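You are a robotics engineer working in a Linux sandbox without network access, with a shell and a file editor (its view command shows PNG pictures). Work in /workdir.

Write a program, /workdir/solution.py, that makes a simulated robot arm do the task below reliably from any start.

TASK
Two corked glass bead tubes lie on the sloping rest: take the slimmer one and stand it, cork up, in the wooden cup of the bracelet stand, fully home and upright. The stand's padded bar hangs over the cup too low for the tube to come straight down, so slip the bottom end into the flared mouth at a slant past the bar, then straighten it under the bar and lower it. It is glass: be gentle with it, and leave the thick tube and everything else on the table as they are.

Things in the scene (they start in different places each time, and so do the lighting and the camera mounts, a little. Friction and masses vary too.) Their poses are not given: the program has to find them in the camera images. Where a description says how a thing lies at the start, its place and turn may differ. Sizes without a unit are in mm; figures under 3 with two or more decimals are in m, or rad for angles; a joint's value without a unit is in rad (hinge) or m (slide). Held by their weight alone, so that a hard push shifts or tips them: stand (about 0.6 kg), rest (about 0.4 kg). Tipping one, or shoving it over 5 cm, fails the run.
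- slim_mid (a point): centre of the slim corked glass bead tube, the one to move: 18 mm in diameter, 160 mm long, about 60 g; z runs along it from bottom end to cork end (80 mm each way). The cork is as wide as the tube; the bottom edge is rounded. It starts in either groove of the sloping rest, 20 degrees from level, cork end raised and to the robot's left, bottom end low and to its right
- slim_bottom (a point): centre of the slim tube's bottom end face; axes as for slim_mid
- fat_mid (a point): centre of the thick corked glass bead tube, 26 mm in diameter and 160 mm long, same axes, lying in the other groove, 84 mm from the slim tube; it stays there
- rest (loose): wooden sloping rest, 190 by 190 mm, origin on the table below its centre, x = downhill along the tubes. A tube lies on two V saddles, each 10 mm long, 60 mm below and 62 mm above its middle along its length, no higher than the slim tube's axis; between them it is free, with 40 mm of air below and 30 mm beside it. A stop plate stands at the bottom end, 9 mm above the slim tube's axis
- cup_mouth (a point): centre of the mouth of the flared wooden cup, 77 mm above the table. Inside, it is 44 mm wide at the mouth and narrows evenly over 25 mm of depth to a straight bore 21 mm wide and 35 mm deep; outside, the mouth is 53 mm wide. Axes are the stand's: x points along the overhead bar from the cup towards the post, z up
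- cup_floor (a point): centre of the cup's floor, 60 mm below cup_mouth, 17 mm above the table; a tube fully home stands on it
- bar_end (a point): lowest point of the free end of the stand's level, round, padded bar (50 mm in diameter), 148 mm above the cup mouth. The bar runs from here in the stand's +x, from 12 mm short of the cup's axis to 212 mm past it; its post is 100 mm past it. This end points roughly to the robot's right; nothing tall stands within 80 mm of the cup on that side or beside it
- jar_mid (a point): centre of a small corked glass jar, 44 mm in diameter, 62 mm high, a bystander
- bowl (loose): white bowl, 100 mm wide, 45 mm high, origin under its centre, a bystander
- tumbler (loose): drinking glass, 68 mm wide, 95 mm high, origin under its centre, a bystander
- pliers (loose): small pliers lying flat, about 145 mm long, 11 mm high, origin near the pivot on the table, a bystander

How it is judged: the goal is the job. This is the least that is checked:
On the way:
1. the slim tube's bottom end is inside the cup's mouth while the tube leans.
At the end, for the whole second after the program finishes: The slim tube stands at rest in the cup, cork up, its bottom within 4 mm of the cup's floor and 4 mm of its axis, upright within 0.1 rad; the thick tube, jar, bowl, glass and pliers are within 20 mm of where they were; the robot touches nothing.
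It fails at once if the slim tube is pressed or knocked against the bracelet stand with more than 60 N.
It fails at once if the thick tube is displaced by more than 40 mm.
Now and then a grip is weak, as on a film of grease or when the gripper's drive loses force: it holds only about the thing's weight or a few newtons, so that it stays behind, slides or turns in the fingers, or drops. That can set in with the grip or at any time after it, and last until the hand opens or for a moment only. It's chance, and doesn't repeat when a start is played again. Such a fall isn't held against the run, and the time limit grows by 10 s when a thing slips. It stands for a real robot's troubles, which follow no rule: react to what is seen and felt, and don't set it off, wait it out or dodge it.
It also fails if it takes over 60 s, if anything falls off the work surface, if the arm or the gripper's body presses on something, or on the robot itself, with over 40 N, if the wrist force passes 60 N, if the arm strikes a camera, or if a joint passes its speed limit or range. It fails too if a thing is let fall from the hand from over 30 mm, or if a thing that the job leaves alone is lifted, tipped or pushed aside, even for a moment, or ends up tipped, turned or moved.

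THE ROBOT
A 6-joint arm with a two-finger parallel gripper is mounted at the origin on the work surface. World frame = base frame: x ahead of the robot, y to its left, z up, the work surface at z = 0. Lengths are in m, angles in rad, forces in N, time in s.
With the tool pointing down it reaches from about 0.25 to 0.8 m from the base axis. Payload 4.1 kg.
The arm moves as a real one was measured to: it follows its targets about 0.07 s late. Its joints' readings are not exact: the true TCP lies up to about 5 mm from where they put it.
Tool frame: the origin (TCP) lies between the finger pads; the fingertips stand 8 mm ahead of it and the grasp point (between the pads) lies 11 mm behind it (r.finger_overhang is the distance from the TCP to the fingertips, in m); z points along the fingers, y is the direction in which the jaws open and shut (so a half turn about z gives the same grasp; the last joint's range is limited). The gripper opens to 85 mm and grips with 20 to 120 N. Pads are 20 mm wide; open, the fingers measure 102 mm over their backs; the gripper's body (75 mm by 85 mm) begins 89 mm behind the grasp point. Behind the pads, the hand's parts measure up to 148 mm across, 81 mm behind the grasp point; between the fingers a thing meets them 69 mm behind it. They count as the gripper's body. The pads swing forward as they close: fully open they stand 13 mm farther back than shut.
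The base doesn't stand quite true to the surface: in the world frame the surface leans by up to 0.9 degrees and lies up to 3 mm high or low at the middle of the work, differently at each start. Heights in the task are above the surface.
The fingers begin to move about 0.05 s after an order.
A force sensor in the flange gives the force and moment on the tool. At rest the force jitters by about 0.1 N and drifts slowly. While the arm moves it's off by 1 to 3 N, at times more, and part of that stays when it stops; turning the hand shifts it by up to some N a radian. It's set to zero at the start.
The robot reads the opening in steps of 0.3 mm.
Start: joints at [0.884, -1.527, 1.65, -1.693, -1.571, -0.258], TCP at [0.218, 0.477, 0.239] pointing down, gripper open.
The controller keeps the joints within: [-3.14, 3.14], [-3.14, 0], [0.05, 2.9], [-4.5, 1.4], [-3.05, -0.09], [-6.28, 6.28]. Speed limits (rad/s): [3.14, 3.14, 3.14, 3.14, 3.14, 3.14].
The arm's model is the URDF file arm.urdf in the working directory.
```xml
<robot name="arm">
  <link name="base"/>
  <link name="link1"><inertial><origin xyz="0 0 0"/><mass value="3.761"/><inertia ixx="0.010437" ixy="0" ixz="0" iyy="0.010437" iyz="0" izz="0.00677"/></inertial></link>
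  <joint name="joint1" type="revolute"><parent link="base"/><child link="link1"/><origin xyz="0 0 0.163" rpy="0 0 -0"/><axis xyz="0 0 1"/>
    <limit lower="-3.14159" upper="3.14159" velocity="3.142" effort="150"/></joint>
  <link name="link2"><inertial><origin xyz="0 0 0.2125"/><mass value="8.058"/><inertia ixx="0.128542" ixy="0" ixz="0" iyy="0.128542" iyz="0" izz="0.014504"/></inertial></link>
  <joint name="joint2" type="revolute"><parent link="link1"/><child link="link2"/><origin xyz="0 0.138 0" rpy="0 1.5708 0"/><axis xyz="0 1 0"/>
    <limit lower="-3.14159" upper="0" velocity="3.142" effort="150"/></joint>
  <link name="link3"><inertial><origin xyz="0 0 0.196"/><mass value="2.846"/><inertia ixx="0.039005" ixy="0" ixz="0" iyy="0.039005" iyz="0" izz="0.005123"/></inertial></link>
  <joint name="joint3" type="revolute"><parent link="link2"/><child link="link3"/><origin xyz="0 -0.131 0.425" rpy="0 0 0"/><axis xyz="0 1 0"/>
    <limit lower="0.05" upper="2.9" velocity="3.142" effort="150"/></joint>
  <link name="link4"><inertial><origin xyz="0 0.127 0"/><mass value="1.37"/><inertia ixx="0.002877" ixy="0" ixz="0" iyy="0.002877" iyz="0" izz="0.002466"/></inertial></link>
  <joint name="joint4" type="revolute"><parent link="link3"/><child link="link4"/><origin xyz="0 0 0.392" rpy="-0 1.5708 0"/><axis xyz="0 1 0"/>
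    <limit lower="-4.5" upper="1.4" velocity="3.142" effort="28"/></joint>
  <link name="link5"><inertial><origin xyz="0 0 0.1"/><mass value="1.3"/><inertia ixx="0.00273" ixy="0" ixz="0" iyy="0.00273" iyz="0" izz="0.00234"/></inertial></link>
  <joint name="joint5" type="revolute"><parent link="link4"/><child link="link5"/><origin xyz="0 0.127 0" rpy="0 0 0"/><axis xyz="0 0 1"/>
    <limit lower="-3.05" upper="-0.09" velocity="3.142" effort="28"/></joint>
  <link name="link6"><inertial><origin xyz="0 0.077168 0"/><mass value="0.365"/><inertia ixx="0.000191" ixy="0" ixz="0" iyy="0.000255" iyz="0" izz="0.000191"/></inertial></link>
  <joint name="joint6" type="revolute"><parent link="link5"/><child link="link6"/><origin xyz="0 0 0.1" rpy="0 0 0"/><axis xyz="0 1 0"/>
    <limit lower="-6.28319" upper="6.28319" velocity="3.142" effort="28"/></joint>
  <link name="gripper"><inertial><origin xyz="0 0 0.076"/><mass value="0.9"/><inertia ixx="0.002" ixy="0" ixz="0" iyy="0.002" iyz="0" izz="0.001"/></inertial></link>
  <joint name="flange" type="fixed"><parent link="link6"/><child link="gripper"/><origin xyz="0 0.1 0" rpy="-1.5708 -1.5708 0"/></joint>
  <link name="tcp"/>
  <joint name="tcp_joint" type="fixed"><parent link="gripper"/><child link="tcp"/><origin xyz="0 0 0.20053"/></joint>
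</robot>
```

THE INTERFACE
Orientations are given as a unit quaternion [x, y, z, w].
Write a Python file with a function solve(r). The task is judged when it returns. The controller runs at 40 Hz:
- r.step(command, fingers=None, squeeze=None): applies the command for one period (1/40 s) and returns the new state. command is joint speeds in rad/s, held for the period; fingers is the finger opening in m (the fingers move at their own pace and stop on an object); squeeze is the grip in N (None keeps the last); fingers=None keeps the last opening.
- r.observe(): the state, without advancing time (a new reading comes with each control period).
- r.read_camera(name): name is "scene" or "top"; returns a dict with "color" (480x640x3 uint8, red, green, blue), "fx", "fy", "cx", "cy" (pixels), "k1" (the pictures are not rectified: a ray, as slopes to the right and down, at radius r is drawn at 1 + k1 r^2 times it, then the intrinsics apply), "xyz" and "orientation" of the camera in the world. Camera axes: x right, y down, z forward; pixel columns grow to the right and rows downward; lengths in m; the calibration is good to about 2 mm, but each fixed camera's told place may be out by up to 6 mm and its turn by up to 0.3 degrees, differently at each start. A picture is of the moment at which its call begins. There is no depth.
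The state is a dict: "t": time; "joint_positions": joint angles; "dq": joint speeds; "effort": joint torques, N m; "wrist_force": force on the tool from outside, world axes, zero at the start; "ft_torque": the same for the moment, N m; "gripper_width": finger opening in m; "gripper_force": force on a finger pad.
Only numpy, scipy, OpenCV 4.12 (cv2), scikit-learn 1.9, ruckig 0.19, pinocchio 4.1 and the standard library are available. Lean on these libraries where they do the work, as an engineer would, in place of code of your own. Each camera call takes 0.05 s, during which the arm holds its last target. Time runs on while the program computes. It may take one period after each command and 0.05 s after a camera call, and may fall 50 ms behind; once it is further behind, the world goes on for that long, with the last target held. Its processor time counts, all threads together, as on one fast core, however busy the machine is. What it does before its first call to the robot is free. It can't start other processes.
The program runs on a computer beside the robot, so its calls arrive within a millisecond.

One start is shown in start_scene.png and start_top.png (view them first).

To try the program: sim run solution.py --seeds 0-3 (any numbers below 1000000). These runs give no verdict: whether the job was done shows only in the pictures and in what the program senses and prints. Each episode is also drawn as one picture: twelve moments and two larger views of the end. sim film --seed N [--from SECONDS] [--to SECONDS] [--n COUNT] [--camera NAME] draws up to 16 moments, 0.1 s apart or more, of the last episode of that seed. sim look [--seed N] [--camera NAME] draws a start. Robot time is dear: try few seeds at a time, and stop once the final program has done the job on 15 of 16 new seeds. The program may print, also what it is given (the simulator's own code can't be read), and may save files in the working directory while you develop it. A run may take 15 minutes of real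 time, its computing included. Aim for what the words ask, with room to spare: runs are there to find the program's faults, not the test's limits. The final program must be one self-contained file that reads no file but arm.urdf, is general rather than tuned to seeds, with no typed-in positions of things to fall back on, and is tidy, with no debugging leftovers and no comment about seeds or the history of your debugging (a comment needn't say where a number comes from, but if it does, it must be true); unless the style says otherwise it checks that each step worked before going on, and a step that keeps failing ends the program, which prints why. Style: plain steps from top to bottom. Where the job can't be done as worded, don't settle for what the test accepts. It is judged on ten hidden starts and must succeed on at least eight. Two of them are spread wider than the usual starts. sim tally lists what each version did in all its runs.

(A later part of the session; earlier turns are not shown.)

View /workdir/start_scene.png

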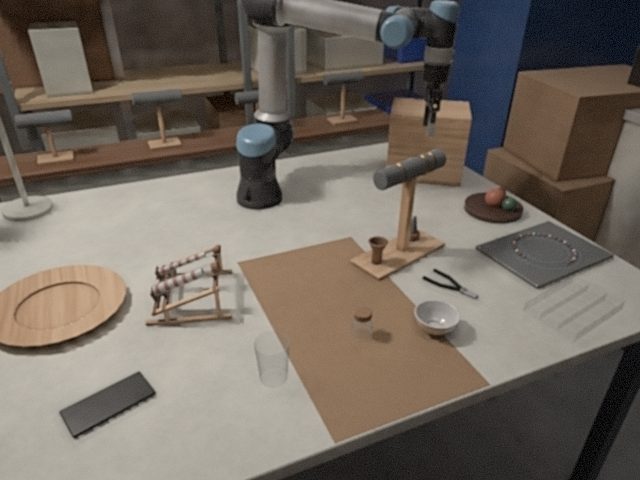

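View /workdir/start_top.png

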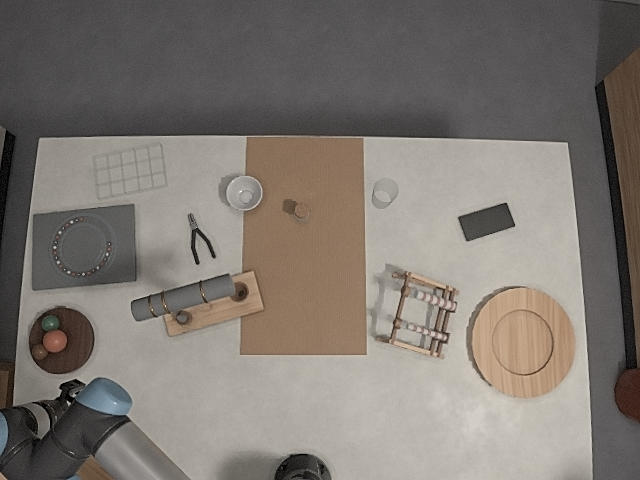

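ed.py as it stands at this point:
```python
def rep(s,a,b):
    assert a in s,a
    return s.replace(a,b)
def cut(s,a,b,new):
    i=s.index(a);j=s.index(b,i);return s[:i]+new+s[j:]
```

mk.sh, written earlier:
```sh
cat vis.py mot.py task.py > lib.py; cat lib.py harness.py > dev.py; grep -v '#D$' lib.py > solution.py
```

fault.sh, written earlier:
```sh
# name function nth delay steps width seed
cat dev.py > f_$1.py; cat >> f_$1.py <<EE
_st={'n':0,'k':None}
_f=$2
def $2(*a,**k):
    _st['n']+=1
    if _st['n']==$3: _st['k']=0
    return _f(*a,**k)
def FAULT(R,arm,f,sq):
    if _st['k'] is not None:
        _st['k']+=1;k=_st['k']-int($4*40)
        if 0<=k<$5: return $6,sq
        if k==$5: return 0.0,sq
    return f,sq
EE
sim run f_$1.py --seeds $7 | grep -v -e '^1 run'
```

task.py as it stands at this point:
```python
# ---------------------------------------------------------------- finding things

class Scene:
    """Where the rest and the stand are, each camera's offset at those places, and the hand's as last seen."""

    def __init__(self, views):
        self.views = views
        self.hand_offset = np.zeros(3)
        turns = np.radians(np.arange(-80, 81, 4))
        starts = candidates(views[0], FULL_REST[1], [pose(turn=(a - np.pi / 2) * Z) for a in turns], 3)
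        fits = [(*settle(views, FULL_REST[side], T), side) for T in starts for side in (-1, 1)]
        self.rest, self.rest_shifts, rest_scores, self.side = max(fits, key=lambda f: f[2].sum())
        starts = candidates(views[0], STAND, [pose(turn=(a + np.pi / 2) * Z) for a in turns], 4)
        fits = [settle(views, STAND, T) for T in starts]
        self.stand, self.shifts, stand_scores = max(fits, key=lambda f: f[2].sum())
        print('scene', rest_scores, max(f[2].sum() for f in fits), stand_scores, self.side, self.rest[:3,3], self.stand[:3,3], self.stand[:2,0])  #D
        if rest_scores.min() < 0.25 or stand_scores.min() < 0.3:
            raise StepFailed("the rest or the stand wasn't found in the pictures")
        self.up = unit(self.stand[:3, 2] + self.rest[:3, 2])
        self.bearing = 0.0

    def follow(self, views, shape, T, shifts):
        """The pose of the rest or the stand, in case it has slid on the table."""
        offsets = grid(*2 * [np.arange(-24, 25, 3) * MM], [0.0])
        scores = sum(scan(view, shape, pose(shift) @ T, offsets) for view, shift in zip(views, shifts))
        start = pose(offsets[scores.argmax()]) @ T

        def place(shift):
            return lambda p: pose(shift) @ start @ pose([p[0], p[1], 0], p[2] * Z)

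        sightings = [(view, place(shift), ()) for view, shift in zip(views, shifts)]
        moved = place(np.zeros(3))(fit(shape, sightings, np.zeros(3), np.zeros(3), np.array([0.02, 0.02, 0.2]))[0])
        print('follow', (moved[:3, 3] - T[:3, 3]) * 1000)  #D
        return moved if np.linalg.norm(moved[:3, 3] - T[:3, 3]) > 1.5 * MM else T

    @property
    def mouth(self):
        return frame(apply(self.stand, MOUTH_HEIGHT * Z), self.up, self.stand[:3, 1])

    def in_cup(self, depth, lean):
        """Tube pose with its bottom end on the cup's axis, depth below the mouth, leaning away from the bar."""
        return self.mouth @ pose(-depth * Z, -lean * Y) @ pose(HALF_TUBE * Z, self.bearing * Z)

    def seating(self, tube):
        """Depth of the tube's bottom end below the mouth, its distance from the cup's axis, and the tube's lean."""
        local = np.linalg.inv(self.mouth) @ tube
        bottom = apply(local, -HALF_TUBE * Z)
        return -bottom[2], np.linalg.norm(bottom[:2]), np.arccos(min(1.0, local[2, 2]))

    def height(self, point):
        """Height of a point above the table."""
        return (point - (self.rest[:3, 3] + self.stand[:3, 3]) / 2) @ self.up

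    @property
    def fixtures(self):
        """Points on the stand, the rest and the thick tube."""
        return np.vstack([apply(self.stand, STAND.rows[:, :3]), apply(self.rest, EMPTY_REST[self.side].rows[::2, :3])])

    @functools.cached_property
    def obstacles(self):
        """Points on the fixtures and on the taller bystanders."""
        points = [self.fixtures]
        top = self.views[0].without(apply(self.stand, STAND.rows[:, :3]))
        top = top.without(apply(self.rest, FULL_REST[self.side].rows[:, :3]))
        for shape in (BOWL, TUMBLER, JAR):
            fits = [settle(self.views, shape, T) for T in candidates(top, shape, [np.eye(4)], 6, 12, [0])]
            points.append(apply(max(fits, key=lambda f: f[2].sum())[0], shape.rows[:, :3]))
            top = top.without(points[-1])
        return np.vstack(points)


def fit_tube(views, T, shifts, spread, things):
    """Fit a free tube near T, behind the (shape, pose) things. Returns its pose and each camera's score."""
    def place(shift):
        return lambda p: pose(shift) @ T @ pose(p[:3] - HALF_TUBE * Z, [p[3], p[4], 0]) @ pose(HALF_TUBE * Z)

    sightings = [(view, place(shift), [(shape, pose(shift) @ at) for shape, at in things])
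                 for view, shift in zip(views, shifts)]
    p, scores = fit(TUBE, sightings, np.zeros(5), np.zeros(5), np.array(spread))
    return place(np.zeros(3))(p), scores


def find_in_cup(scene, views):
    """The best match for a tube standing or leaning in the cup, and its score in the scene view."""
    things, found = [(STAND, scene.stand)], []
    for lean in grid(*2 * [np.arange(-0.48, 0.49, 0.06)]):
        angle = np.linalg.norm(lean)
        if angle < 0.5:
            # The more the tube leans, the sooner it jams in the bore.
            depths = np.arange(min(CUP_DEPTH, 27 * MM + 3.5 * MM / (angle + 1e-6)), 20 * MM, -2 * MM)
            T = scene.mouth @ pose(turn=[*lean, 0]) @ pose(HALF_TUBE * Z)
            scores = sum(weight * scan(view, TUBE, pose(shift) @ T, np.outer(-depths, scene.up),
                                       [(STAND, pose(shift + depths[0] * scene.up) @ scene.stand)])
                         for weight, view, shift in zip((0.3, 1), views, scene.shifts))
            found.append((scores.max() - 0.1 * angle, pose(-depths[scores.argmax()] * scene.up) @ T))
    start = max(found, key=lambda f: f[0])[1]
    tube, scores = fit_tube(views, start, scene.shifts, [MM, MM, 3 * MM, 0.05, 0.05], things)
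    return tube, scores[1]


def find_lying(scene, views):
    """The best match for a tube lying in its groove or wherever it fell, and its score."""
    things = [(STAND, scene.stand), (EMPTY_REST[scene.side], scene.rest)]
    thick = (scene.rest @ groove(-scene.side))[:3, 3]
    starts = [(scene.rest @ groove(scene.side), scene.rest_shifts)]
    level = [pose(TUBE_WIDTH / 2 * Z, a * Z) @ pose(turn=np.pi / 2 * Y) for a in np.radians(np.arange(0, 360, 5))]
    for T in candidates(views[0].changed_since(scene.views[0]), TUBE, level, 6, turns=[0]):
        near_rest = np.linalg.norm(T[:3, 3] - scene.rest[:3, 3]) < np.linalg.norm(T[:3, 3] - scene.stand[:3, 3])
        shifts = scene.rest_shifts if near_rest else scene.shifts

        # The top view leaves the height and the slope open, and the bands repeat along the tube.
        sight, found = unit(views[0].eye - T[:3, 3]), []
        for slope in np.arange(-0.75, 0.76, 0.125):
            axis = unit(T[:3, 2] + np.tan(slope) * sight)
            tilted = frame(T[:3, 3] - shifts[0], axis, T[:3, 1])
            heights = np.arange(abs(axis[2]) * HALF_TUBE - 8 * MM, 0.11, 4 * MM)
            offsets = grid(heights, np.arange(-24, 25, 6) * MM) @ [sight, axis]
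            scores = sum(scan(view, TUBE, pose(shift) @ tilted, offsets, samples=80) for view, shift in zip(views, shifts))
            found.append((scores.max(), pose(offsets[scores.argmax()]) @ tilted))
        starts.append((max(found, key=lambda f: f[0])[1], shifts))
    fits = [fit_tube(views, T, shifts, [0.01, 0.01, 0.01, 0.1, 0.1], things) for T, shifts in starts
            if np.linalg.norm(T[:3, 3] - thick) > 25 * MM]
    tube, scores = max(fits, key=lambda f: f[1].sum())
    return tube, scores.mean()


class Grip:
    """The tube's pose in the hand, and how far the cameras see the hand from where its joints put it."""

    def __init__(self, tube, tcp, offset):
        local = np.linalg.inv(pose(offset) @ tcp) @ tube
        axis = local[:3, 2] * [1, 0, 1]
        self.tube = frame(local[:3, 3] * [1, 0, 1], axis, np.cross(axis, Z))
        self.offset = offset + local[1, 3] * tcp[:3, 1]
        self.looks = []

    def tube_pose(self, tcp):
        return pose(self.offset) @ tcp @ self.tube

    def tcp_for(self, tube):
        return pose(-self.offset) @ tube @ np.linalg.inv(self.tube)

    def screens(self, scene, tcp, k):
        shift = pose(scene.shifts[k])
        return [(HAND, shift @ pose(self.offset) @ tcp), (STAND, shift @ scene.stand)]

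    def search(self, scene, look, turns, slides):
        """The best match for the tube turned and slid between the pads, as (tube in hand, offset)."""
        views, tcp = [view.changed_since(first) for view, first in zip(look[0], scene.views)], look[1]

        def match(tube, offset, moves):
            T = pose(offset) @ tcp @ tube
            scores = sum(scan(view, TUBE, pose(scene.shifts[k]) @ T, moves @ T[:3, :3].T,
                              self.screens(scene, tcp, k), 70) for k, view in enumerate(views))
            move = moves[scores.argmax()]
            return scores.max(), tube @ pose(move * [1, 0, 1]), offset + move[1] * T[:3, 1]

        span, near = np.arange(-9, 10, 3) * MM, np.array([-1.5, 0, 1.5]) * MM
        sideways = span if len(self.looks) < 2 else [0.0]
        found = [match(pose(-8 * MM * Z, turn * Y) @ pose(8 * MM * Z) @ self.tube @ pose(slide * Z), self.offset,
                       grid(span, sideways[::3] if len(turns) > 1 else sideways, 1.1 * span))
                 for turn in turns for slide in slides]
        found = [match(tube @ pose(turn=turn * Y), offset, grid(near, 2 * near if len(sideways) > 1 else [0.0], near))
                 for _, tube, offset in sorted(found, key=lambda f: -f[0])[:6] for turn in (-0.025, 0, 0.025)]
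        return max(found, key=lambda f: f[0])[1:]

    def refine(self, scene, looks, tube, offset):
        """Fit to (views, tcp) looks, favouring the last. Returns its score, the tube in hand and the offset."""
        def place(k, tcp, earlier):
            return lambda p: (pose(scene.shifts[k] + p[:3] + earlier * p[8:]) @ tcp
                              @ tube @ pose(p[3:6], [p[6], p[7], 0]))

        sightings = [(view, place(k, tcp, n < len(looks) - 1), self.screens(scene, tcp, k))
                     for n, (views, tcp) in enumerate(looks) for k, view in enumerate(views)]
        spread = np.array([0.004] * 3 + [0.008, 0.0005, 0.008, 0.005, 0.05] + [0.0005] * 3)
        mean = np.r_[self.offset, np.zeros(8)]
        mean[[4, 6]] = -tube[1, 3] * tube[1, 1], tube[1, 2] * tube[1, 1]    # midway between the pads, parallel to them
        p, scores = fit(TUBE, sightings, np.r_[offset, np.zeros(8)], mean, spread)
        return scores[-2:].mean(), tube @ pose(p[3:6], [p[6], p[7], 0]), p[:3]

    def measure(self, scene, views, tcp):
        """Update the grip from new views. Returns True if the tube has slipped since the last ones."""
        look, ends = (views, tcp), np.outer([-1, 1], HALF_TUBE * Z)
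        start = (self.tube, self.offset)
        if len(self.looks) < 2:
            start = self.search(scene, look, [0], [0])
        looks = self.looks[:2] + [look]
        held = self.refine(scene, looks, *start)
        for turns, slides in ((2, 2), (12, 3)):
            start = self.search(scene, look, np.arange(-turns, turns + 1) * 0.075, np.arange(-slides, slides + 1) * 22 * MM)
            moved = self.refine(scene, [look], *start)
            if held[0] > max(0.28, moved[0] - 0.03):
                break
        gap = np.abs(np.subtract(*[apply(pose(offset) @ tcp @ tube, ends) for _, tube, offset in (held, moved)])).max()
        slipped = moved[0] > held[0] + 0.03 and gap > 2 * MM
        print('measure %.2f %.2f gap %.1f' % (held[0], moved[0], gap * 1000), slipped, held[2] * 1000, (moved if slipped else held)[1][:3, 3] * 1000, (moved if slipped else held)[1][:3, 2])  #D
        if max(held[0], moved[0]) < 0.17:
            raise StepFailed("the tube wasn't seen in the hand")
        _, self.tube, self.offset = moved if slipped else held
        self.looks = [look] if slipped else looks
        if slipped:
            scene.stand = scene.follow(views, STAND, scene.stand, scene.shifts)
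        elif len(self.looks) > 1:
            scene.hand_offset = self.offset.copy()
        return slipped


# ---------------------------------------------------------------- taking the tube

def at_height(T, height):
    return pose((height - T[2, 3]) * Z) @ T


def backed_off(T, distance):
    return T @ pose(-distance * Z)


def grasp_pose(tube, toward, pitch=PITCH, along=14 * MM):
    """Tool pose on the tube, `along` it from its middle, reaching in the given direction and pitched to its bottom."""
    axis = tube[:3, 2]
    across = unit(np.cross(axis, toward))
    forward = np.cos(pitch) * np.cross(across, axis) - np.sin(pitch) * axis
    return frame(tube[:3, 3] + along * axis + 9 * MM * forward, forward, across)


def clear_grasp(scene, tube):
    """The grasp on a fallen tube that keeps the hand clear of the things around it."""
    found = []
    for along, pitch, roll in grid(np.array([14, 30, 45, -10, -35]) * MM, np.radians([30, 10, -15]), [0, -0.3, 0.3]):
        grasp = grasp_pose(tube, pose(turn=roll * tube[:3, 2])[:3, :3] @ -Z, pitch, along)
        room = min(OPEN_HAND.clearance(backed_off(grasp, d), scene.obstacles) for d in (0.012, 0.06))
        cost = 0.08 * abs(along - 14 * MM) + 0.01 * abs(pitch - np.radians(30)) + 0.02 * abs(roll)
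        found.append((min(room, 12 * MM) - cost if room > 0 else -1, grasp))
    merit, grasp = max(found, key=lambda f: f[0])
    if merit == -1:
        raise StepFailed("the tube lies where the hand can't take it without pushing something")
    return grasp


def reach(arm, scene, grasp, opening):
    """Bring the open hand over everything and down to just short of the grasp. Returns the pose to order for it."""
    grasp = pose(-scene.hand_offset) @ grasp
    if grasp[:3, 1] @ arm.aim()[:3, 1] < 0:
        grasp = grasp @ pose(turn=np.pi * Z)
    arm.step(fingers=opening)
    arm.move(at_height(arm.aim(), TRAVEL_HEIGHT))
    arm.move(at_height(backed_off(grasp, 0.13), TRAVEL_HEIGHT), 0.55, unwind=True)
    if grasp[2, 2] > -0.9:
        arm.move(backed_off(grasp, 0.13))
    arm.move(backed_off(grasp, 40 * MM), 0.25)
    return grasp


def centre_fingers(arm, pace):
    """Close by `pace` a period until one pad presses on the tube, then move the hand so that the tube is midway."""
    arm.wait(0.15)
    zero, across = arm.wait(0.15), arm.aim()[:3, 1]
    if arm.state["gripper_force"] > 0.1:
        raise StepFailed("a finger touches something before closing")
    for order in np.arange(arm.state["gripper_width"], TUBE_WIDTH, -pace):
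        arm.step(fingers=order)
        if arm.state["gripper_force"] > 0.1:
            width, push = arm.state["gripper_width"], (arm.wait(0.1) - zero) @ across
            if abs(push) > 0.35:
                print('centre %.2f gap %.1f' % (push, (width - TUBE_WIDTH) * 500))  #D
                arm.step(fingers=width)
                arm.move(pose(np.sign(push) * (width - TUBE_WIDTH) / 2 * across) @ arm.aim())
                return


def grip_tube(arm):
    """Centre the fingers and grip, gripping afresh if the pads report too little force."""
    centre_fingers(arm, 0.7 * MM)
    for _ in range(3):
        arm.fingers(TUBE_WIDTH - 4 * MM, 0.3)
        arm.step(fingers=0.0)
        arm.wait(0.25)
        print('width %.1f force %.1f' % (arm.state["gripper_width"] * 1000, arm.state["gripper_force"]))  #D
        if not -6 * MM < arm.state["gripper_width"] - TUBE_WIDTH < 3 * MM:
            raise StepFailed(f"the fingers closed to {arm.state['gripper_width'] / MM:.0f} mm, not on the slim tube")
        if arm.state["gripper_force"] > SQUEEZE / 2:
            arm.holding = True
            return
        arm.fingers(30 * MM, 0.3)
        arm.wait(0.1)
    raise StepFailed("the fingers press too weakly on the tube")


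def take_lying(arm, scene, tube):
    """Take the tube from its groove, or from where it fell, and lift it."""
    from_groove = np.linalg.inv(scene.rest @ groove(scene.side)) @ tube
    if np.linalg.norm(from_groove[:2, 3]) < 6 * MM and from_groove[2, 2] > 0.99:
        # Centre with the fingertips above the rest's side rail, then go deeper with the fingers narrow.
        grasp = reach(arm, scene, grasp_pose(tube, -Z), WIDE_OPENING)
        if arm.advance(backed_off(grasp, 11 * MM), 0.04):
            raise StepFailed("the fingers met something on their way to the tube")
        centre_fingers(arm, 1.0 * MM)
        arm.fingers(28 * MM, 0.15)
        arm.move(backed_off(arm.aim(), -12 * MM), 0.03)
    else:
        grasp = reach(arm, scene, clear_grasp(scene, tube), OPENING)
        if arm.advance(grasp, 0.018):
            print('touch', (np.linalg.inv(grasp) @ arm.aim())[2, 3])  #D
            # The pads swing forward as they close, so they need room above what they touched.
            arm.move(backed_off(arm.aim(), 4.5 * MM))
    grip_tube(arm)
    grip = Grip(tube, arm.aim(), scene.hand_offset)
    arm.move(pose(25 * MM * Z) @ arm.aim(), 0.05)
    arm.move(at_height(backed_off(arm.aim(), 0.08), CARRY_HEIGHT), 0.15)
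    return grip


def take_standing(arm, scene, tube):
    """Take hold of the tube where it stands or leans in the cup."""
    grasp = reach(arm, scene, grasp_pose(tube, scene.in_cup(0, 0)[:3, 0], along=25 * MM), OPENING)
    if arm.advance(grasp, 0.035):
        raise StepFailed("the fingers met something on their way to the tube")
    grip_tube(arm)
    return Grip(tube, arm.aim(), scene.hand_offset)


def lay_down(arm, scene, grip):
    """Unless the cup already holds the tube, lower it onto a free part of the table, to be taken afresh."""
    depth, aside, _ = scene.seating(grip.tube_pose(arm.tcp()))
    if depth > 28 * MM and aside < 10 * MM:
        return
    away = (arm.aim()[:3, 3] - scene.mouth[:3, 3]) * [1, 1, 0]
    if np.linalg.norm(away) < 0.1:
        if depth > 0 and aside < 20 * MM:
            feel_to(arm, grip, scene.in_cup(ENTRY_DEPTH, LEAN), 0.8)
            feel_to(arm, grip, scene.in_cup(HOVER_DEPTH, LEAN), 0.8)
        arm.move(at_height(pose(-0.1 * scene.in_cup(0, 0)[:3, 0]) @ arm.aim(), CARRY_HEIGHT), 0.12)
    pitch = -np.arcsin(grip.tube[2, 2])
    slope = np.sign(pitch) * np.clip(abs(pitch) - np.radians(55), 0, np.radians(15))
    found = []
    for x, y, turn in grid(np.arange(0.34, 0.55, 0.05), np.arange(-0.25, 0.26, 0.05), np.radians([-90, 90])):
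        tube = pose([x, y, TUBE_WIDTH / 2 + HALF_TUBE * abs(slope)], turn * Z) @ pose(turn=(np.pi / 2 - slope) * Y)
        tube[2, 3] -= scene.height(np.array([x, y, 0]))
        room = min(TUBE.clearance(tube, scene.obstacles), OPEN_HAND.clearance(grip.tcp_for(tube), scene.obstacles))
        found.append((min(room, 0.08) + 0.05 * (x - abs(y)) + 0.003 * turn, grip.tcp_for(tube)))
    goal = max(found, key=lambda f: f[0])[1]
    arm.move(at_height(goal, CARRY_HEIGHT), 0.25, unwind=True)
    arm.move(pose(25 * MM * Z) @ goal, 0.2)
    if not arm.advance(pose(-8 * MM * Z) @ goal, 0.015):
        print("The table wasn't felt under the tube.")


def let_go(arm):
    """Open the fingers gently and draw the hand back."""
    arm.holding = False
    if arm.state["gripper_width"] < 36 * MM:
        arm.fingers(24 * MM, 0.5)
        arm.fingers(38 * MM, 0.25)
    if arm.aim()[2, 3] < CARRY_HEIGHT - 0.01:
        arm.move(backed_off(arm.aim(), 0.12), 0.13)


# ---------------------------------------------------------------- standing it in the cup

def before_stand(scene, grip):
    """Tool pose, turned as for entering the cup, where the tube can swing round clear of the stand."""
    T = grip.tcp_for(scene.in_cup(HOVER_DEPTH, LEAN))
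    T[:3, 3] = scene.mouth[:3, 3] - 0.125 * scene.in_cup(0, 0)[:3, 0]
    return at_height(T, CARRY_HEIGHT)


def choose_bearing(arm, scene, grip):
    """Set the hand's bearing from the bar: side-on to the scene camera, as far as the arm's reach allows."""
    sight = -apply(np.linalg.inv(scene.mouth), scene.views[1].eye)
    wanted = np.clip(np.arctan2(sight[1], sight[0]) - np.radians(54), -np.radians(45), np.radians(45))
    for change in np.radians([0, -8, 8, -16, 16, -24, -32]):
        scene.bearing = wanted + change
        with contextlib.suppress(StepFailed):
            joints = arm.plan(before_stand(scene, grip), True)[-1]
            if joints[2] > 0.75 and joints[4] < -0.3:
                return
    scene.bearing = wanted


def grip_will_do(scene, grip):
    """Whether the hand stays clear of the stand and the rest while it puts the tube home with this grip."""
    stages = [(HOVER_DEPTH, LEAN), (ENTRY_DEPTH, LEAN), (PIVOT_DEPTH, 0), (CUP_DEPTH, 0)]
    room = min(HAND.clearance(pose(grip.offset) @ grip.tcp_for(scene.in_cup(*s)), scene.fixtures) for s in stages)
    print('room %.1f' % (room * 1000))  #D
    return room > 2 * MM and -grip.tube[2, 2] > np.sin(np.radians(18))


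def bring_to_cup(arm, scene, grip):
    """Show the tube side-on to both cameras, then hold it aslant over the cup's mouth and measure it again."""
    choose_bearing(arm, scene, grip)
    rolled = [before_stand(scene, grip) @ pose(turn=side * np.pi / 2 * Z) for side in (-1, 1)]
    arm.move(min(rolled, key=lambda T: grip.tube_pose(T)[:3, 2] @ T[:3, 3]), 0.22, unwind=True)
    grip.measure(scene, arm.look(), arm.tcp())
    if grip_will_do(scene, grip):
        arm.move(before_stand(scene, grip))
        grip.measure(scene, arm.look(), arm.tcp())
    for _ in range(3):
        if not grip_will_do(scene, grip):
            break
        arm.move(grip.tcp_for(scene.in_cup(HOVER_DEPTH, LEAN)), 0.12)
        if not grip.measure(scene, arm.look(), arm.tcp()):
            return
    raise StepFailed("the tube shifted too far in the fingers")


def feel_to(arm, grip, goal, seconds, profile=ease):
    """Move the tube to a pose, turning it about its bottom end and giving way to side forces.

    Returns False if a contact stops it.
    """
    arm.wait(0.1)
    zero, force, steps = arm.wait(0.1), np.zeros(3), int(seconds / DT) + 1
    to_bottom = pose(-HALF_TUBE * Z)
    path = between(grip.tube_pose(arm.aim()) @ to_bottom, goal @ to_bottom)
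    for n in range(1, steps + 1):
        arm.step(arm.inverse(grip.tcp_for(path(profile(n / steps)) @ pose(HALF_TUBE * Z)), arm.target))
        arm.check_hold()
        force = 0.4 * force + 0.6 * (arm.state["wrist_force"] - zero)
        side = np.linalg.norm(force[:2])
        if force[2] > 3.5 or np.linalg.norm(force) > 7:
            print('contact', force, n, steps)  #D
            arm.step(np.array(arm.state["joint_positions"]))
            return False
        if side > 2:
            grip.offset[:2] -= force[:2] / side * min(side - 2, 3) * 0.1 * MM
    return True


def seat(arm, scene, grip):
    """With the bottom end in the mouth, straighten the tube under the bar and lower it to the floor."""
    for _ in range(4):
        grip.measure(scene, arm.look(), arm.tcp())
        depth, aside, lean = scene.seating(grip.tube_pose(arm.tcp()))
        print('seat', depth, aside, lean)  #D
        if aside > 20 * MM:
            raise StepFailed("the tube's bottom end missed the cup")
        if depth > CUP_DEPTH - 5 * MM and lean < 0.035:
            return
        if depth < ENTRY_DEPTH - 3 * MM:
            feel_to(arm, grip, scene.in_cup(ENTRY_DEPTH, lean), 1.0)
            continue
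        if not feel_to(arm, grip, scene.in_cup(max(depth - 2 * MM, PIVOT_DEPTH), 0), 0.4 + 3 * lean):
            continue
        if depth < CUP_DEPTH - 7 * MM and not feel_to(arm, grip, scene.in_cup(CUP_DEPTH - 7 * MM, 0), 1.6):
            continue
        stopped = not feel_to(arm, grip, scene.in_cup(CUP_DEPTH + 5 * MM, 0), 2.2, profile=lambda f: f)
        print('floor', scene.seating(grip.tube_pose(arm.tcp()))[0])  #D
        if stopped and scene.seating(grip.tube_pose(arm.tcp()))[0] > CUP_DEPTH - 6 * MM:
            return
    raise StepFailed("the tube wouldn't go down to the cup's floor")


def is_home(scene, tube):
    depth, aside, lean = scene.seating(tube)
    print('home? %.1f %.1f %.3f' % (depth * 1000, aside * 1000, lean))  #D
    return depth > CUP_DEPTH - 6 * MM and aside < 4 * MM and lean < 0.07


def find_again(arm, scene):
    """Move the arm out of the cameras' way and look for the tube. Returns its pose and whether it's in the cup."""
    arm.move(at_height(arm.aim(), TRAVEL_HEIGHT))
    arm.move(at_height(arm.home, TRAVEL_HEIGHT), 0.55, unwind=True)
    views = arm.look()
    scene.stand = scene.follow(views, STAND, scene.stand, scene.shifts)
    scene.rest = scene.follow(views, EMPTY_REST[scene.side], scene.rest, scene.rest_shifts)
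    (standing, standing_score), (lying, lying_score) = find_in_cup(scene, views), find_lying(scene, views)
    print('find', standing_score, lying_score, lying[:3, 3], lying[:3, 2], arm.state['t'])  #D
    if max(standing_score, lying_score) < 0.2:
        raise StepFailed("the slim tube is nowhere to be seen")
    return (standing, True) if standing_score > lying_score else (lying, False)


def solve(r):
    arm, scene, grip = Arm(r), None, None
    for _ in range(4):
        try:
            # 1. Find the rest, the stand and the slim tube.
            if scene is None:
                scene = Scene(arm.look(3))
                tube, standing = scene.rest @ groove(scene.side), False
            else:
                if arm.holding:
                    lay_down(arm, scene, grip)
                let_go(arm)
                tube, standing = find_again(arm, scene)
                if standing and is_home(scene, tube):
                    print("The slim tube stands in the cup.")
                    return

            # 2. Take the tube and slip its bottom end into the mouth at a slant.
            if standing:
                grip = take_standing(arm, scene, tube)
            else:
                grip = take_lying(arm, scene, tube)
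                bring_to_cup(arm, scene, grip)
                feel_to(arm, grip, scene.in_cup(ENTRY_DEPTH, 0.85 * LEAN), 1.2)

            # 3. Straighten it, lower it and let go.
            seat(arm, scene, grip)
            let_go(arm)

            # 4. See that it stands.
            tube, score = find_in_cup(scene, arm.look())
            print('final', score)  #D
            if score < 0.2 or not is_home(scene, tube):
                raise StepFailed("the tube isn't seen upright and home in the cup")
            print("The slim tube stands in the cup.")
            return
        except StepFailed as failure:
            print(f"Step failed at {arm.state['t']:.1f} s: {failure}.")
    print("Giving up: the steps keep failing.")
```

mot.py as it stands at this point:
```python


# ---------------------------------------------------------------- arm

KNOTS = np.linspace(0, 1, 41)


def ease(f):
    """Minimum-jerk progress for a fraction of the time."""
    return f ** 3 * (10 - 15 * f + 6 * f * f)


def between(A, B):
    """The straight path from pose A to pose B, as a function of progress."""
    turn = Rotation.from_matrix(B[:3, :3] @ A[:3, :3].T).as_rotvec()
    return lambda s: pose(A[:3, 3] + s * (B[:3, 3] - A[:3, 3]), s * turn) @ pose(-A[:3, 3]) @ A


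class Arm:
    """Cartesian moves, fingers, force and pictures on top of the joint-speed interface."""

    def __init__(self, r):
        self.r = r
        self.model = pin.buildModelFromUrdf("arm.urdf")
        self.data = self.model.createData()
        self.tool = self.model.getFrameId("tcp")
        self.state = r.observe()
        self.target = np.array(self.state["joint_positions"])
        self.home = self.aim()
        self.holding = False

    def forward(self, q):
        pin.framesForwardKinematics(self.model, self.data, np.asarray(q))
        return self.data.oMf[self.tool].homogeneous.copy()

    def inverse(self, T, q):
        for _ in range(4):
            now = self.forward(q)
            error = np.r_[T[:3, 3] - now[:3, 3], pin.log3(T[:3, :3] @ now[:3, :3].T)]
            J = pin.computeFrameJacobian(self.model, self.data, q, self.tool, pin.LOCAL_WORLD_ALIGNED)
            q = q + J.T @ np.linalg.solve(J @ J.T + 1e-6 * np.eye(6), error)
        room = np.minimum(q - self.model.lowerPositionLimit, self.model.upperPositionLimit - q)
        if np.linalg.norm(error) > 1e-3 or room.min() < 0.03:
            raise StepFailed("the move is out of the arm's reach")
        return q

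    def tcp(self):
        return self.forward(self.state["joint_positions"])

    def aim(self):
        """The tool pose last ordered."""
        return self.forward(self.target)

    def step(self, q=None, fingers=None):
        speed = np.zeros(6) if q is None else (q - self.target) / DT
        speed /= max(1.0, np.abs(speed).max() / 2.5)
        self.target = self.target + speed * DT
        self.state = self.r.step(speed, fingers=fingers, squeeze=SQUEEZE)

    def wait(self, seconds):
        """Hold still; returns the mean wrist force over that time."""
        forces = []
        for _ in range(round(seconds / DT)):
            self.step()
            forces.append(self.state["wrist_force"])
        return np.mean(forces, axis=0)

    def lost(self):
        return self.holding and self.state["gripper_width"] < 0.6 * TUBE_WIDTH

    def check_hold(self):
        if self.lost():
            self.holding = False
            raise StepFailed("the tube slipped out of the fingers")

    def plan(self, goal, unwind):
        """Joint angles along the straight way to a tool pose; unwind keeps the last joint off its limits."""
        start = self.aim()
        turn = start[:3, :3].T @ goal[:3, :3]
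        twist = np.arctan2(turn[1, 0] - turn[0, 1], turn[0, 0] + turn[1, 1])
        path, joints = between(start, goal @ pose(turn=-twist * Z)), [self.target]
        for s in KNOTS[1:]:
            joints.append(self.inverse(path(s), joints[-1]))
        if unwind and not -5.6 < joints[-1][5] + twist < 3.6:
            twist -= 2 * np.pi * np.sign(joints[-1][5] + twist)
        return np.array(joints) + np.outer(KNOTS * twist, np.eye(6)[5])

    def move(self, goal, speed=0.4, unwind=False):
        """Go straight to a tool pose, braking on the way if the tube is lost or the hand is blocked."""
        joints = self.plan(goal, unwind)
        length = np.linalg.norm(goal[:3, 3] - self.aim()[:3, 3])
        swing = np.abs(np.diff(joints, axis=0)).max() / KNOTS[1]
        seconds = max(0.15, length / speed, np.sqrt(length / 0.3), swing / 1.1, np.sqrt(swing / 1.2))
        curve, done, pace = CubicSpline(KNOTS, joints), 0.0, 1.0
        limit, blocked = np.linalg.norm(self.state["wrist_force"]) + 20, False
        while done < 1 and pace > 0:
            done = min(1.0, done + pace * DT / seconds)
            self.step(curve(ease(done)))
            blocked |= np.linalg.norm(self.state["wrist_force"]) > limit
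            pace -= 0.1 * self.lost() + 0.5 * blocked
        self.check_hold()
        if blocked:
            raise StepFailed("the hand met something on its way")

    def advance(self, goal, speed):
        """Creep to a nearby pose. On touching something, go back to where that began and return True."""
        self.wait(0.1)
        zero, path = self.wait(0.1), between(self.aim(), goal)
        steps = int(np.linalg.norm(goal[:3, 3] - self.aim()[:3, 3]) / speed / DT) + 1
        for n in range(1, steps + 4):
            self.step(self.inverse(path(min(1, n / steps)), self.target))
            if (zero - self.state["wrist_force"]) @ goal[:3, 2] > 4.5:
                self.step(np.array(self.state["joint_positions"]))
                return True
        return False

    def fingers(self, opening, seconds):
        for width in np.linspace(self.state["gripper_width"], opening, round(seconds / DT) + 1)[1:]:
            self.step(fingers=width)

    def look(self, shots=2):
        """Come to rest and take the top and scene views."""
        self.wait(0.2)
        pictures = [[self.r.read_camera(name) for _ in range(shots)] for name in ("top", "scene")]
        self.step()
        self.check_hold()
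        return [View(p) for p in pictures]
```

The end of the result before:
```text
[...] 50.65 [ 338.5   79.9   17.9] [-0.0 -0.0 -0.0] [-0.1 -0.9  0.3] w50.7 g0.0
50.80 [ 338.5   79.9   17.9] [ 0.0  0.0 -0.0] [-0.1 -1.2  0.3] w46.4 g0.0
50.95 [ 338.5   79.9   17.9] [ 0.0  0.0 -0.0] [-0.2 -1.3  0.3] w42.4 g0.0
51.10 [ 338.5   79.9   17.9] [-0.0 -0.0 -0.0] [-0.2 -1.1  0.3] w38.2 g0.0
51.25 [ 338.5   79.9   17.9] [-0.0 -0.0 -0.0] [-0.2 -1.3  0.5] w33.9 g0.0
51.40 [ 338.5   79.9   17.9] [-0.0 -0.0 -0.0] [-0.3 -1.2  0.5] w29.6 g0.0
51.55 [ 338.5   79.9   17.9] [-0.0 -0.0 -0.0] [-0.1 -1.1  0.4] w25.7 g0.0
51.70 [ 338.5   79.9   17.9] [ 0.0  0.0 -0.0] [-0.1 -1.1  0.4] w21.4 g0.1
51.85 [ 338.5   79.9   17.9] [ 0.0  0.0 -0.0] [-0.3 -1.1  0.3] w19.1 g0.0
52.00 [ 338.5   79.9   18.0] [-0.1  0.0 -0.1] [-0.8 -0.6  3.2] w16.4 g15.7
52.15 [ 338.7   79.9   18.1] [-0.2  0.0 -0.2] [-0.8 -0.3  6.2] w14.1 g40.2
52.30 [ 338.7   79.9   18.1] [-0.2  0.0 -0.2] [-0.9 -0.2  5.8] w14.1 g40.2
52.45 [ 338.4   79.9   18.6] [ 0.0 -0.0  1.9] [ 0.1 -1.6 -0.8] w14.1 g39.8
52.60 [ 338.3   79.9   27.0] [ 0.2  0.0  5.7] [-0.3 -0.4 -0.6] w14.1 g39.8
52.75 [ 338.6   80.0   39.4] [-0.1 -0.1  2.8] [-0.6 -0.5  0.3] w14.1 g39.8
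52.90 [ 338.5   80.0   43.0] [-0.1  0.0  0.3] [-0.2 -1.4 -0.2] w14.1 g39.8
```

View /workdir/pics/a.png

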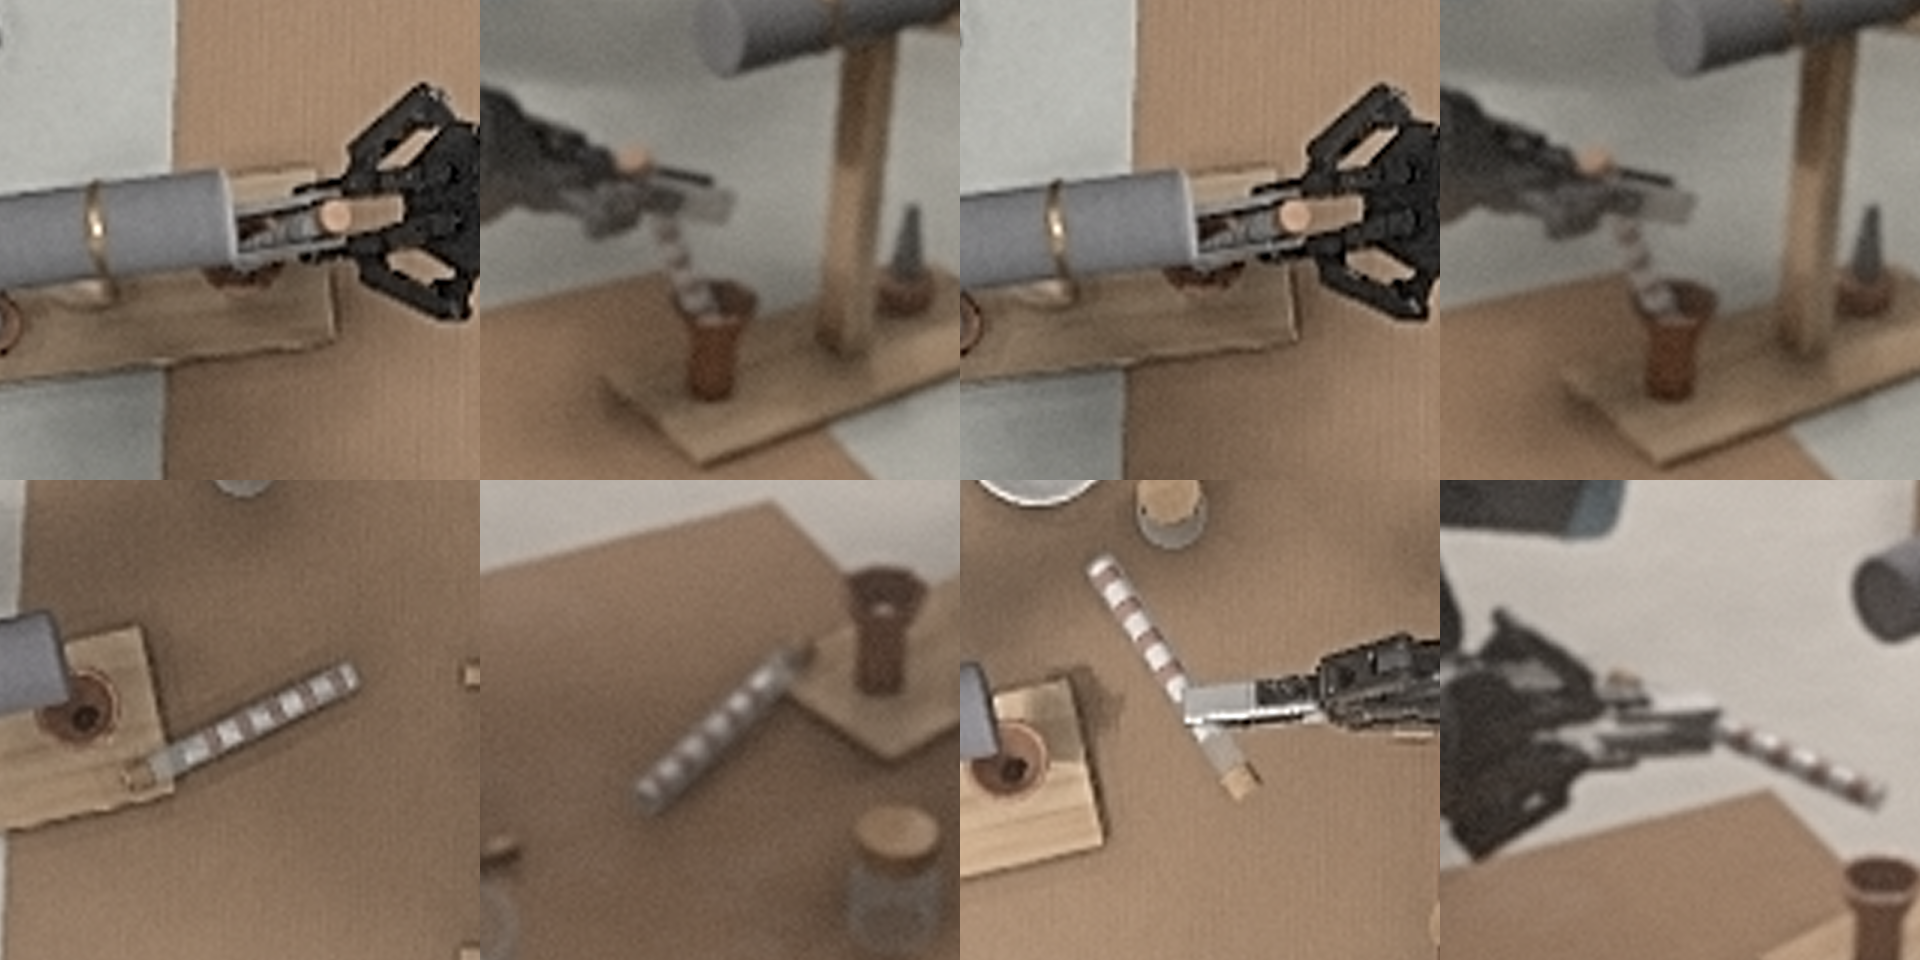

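```bash
cd /workdir; python3 - <<'E'
from ed import *
s=open('task.py').read()
s=rep(s,'''    def search(self, scene, look, turns, slides):
        """The best match for the tube turned and slid between the pads, as (tube in hand, offset)."""
''','''    def slips(self, turns, slides):
        """Poses the tube may have slipped to: slid along itself, and turned about the pads or its bottom end."""
        pads, bottom = pose(-8 * MM * Z), pose(-HALF_TUBE * Z)
        swung = [pads @ pose(turn=0.075 * i * Y) @ np.linalg.inv(pads) @ self.tube @ pose(22 * MM * j * Z)
                 for i in range(-turns, turns + 1) for j in range(-slides, slides + 1)]
        toppled = [self.tube @ pose(22 * MM * j * Z) @ bottom @ pose(turn=0.075 * i * Y) @ np.linalg.inv(bottom)
                   for i in range(-turns // 2, turns // 4 + 1) for j in (-2, -1, 0)]
        return swung + toppled

    def search(self, scene, look, tubes):
        """The best match near any of the given poses of the tube in the hand, as (tube in hand, offset)."""
''')
s=cut(s,"        found = [match(pose(-8","        found = [match(tube @ pose(turn","""        moves = grid(span, sideways[::3] if len(tubes) > 1 else sideways, 1.1 * span)
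        found = [match(tube, self.offset, moves) for tube in tubes]
""")
s=cut(s,"        start = self.search(scene, look, [0], [0])","            if held[0] >",'''        looks = self.looks[:2] + [look]
        held = self.refine(scene, looks, *self.search(scene, look, [self.tube]))
        for extent in ((2, 2), (12, 3)):
            moved = self.refine(scene, [look], *self.search(scene, look, self.slips(*extent)))
''')
s=rep(s,"along=14 * MM):","along=17 * MM):");s=rep(s,"+ 9 * MM * forward","+ 8 * MM * forward")
s=rep(s,"backed_off(grasp, 11 * MM)","backed_off(grasp, 10 * MM)");s=rep(s,"backed_off(arm.aim(), -12 * MM)","backed_off(arm.aim(), -10 * MM)")
s=cut(s,"    for along, pitch, roll in","    merit, grasp",'''    for along, pitch in grid(np.array([17, 5, 32, 48, -15, -40]) * MM, np.radians([30, 23, 10, 0, -20])):
        grasp = grasp_pose(tube, -Z, pitch, along)
        room = min(OPEN_HAND.clearance(backed_off(grasp, d), scene.obstacles) for d in (0.012, 0.06, 0.13))
        cost = 0.08 * abs(along - 17 * MM) + 0.025 * (np.radians(30) - pitch)
        found.append((min(room, 12 * MM) - cost if room > 0 else -1, grasp))
''')
s=rep(s,'''    arm.move(at_height(arm.aim(), TRAVEL_HEIGHT))
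    arm.move(at_height(backed_off(grasp, 0.13), TRAVEL_HEIGHT), 0.55, unwind=True)
    if grasp[2, 2] > -0.9:
        arm.move(backed_off(grasp, 0.13))
''','''    nearby = np.linalg.norm(grasp[:3, 3] - arm.aim()[:3, 3]) < 0.17
    if not nearby:
        arm.move(at_height(arm.aim(), TRAVEL_HEIGHT))
        arm.move(at_height(backed_off(grasp, 0.13), TRAVEL_HEIGHT), 0.55, unwind=True)
    if nearby or grasp[2, 2] > -0.9:
        arm.move(backed_off(grasp, 0.13))
''')
s=cut(s,"def lay_down","def let_go",'''def cup_holds(scene, tube):
    depth, aside, _ = scene.seating(tube)
    return depth > 40 * MM and aside < 10 * MM


def lay_down(arm, scene, grip):
    """Lower the tube onto a free part of the table and let go, to take it afresh. Returns where it lies."""
    depth, aside, _ = scene.seating(grip.tube_pose(arm.tcp()))
    if depth > -5 * MM and aside < 25 * MM:
        feel_to(arm, grip, scene.in_cup(ENTRY_DEPTH, LEAN), 0.8)
        if not feel_to(arm, grip, scene.in_cup(HOVER_DEPTH, LEAN), 0.8):
            raise StepFailed("the tube wouldn't come out of the cup")
    if np.linalg.norm((arm.aim() - scene.mouth)[:2, 3]) < 0.07:
        arm.move(at_height(pose(-0.1 * scene.in_cup(0, 0)[:3, 0]) @ arm.aim(), CARRY_HEIGHT), 0.12)

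    found = []
    for x, y, turn in grid(np.arange(0.34, 0.55, 0.05), np.arange(-0.25, 0.26, 0.05), np.radians([-90, 90])):
        tube = pose([x, y, TUBE_WIDTH / 2 - scene.height(np.array([x, y, 0]))], turn * Z) @ pose(turn=np.pi / 2 * Y)
        tcp = grip.tcp_for(tube)
        room = min(TUBE.clearance(tube, scene.obstacles[::3]), OPEN_HAND.clearance(tcp, scene.obstacles[::3]),
                   OPEN_HAND.clearance(grasp_pose(tube, -Z), scene.obstacles[::3]))
        found.append((min(room, 0.05) + 0.05 * (x - abs(y)) + 0.005 * tcp[:3, 1] @ arm.aim()[:3, 1], tube))
    tube = max(found, key=lambda f: f[0])[1]

    # The fingertips may reach the table before the tube does.
    goal = grip.tcp_for(tube)
    overhang = max(0.0, -scene.height(apply(goal, HAND.rows[:, :3]) + grip.offset).min())
    goal = pose(overhang * Z) @ goal
    arm.move(at_height(goal, CARRY_HEIGHT), 0.25, unwind=True)
    arm.move(pose(22 * MM * Z) @ goal, 0.2)
    if not arm.advance(pose(-15 * MM * Z) @ goal, 0.018):
        raise StepFailed("the table wasn't felt under the tube")
    let_go(arm)
    return tube


''')
s=rep(s,"    choose_bearing(arm, scene, grip)\n","    choose_bearing(arm, scene, grip)\n    check_grip(scene, grip)\n")
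s=cut(s,"def grip_will_do","    stages =",'''def check_grip(scene, grip):
    """Fail unless the hand stays clear of the stand and the rest while it puts the tube home with this grip."""
''')
s=rep(s,"    return room > 2 * MM and -grip.tube[2, 2] > np.sin(np.radians(18))\n","    if room < MM or -grip.tube[2, 2] < np.sin(np.radians(18)):\n        raise StepFailed(\"the tube sits in the fingers so that it can't be put home\")\n")
s=cut(s,"    if grip_will_do(scene, grip):","def feel_to",'''    check_grip(scene, grip)
    arm.move(before_stand(scene, grip))
    grip.measure(scene, arm.look(), arm.tcp())
    for _ in range(3):
        check_grip(scene, grip)
        arm.move(grip.tcp_for(scene.in_cup(HOVER_DEPTH, LEAN)), 0.12)
        if not grip.measure(scene, arm.look(), arm.tcp()):
            return
        depth, aside, _ = scene.seating(grip.tube_pose(arm.tcp()))
        if depth > 0 and aside < 15 * MM:
            return      # it has slid into the mouth
    raise StepFailed("the tube keeps slipping in the fingers")


''')
s=rep(s,'''            else:
                if arm.holding:
                    lay_down(arm, scene, grip)
''','''            elif arm.holding and not cup_holds(scene, grip.tube_pose(arm.tcp())):
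                tube, standing = lay_down(arm, scene, grip), False
            else:
''')
s=rep(s,"# 1. Find the rest, the stand and the slim tube.","# 1. Find the rest, the stand and the slim tube. After a failed step, put the tube down or find it again.")
s=rep(s,"for _ in range(4):\n        try:","for _ in range(5):\n        try:")
open('task.py','w').write(s)
s=open('mot.py').read()
s=rep(s,"        steps = int(np.linalg.norm(goal[:3, 3] - self.aim()[:3, 3]) / speed / DT) + 1\n","        way = goal[:3, 3] - self.aim()[:3, 3]\n        steps = int(np.linalg.norm(way) / speed / DT) + 1\n")
s=rep(s,"@ goal[:3, 2] > 4.5","@ unit(way) > 4.5")
open('mot.py','w').write(s)
E
sh mk.sh; sh fault.sh a bring_to_cup 1 1.4 16 0.03 10;  sh fault.sh c feel_to 1 1.0 10 0.021 12; sh fault.sh d feel_to 1 1.2 400 0.03 13
```

```text
seed 10: stopped at 37.08 s: the program stopped with an error, or used up its computing time (37.08 s, 4.0 s of it while the program computed)
  peaks (forces smoothed over 0.04 s; joint_speed as a share of its limit): {'wrist_N': 16.74, 'joint_speed': 0.65}
  printed:
    Traceback (most recent call last):
      File "/workdir/f_a.py", line 1050, in solve
        try: _solve(R)
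             ~~~~~~^^^
      File "/workdir/f_a.py", line 1015, in solve
        bring_to_cup(arm, scene, grip)
        ~~~~~~~~~~~~^^^^^^^^^^^^^^^^^^
      File "/workdir/f_a.py", line 1065, in bring_to_cup
        return _f(*a,**k)
      File "/workdir/f_a.py", line 918, in bring_to_cup
        if not grip.measure(scene, arm.look(), arm.tcp()):
               ~~~~~~~~~~~~^^^^^^^^^^^^^^^^^^^^^^^^^^^^^^
      File "/workdir/f_a.py", line 693, in measure
        held = self.refine(scene, looks, *self.search(scene, look, [self.tube]))
                                  ^^^^^
    UnboundLocalError: cannot access local variable 'looks' where it is not associated with a value
    scene [0.445 0.411] 1.0745028318777068 [0.53  0.545] 1 [ 0.512 -0.209 -0.001] [0.568 0.123 0.001] [-0.254  0.967]
    centre 0.66 gap 3.2
    centre -0.95 gap 1.2
    width 15.5 force 39.0
    room 15.2
    Step failed at 13.7 s: the tube slipped out of the fingers.
    follow [-0.098  0.066  0.001]
    follow [-1.129  0.113  0.01 ]
    find 0.14181210741341208 0.39967948804762915 [ 0.525 -0.006  0.009] [-0.677  0.736  0.013] 19.4833
    touch -0.011467998606481206
    width 14.1 force 40.3
    room 21.0
    measure 0.38 0.38 gap 0.0 False [-0.11  -0.106 -0.042] [-19.486  -0.001  17.444] [ 0.862 -0.    -0.506]
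    room 24.7
    measure 0.41 0.42 gap 0.6 False [0.582 0.28  0.454] [-18.616  -0.247  17.029] [ 0.865 -0.002 -0.501]
    room 24.2
    tag 80676 t 37.075
seed 10 drawn, picture: /workdir/pics/film_22_10.png
seed 12: stopped at 18.37 s: the program stopped with an error, or used up its computing time (18.37 s, 2.32 s of it while the program computed)
  peaks (forces smoothed over 0.04 s; joint_speed as a share of its limit): {'wrist_N': 3.63, 'joint_speed': 0.65}
  printed:
    Traceback (most recent call last):
      File "/workdir/f_c.py", line 1050, in solve
        try: _solve(R)
             ~~~~~~^^^
      File "/workdir/f_c.py", line 1015, in solve
        bring_to_cup(arm, scene, grip)
        ~~~~~~~~~~~~^^^^^^^^^^^^^^^^^^
      File "/workdir/f_c.py", line 918, in bring_to_cup
        if not grip.measure(scene, arm.look(), arm.tcp()):
               ~~~~~~~~~~~~^^^^^^^^^^^^^^^^^^^^^^^^^^^^^^
      File "/workdir/f_c.py", line 693, in measure
        held = self.refine(scene, looks, *self.search(scene, look, [self.tube]))
                                  ^^^^^
    UnboundLocalError: cannot access local variable 'looks' where it is not associated with a value
    scene [0.467 0.427] 1.108095251853062 [0.564 0.544] -1 [ 0.446 -0.232 -0.004] [ 0.489  0.118 -0.002] [-0.139  0.99 ]
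    centre 0.37 gap 7.1
    centre -0.59 gap 0.9
    width 15.8 force 39.3
    room 14.1
    measure 0.40 0.40 gap 0.0 False [-5.903  2.261  0.027] [-20.608   0.001  -3.957] [ 0.821  0.003 -0.571]
    room 13.9
    measure 0.37 0.37 gap 0.9 False [-2.675  3.068  0.087] [-17.359   0.049  -5.165] [ 0.819  0.003 -0.574]
    room 13.6
    tag 38287 t 18.3667
seed 12 drawn, picture: /workdir/pics/film_23_12.png
seed 13: stopped at 18.62 s: the program stopped with an error, or used up its computing time (18.62 s, 2.25 s of it while the program computed)
  peaks (forces smoothed over 0.04 s; joint_speed as a share of its limit): {'wrist_N': 3.66, 'joint_speed': 0.65}
  printed:
    Traceback (most recent call last):
      File "/workdir/f_d.py", line 1050, in solve
        try: _solve(R)
             ~~~~~~^^^
      File "/workdir/f_d.py", line 1015, in solve
        bring_to_cup(arm, scene, grip)
        ~~~~~~~~~~~~^^^^^^^^^^^^^^^^^^
      File "/workdir/f_d.py", line 918, in bring_to_cup
        if not grip.measure(scene, arm.look(), arm.tcp()):
               ~~~~~~~~~~~~^^^^^^^^^^^^^^^^^^^^^^^^^^^^^^
      File "/workdir/f_d.py", line 693, in measure
        held = self.refine(scene, looks, *self.search(scene, look, [self.tube]))
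                                  ^^^^^
    UnboundLocalError: cannot access local variable 'looks' where it is not associated with a value
    scene [0.465 0.468] 1.1381864964727597 [0.571 0.567] -1 [ 0.582 -0.226 -0.002] [0.592 0.076 0.001] [-0.077  0.997]
    centre 1.28 gap 1.2
    centre -0.95 gap 0.9
    width 15.5 force 39.0
    room 14.2
    measure 0.38 0.38 gap 0.0 False [-0.328  0.177  0.491] [-19.928   0.008   2.293] [ 0.813  0.001 -0.583]
    room 16.8
    measure 0.35 0.35 gap 0.6 False [3.34  0.902 1.221] [-16.185  -0.179   1.58 ] [ 0.815  0.004 -0.58 ]
    room 15.9
    tag 42927 t 18.625
seed 13 drawn, picture: /workdir/pics/film_24_13.png
```

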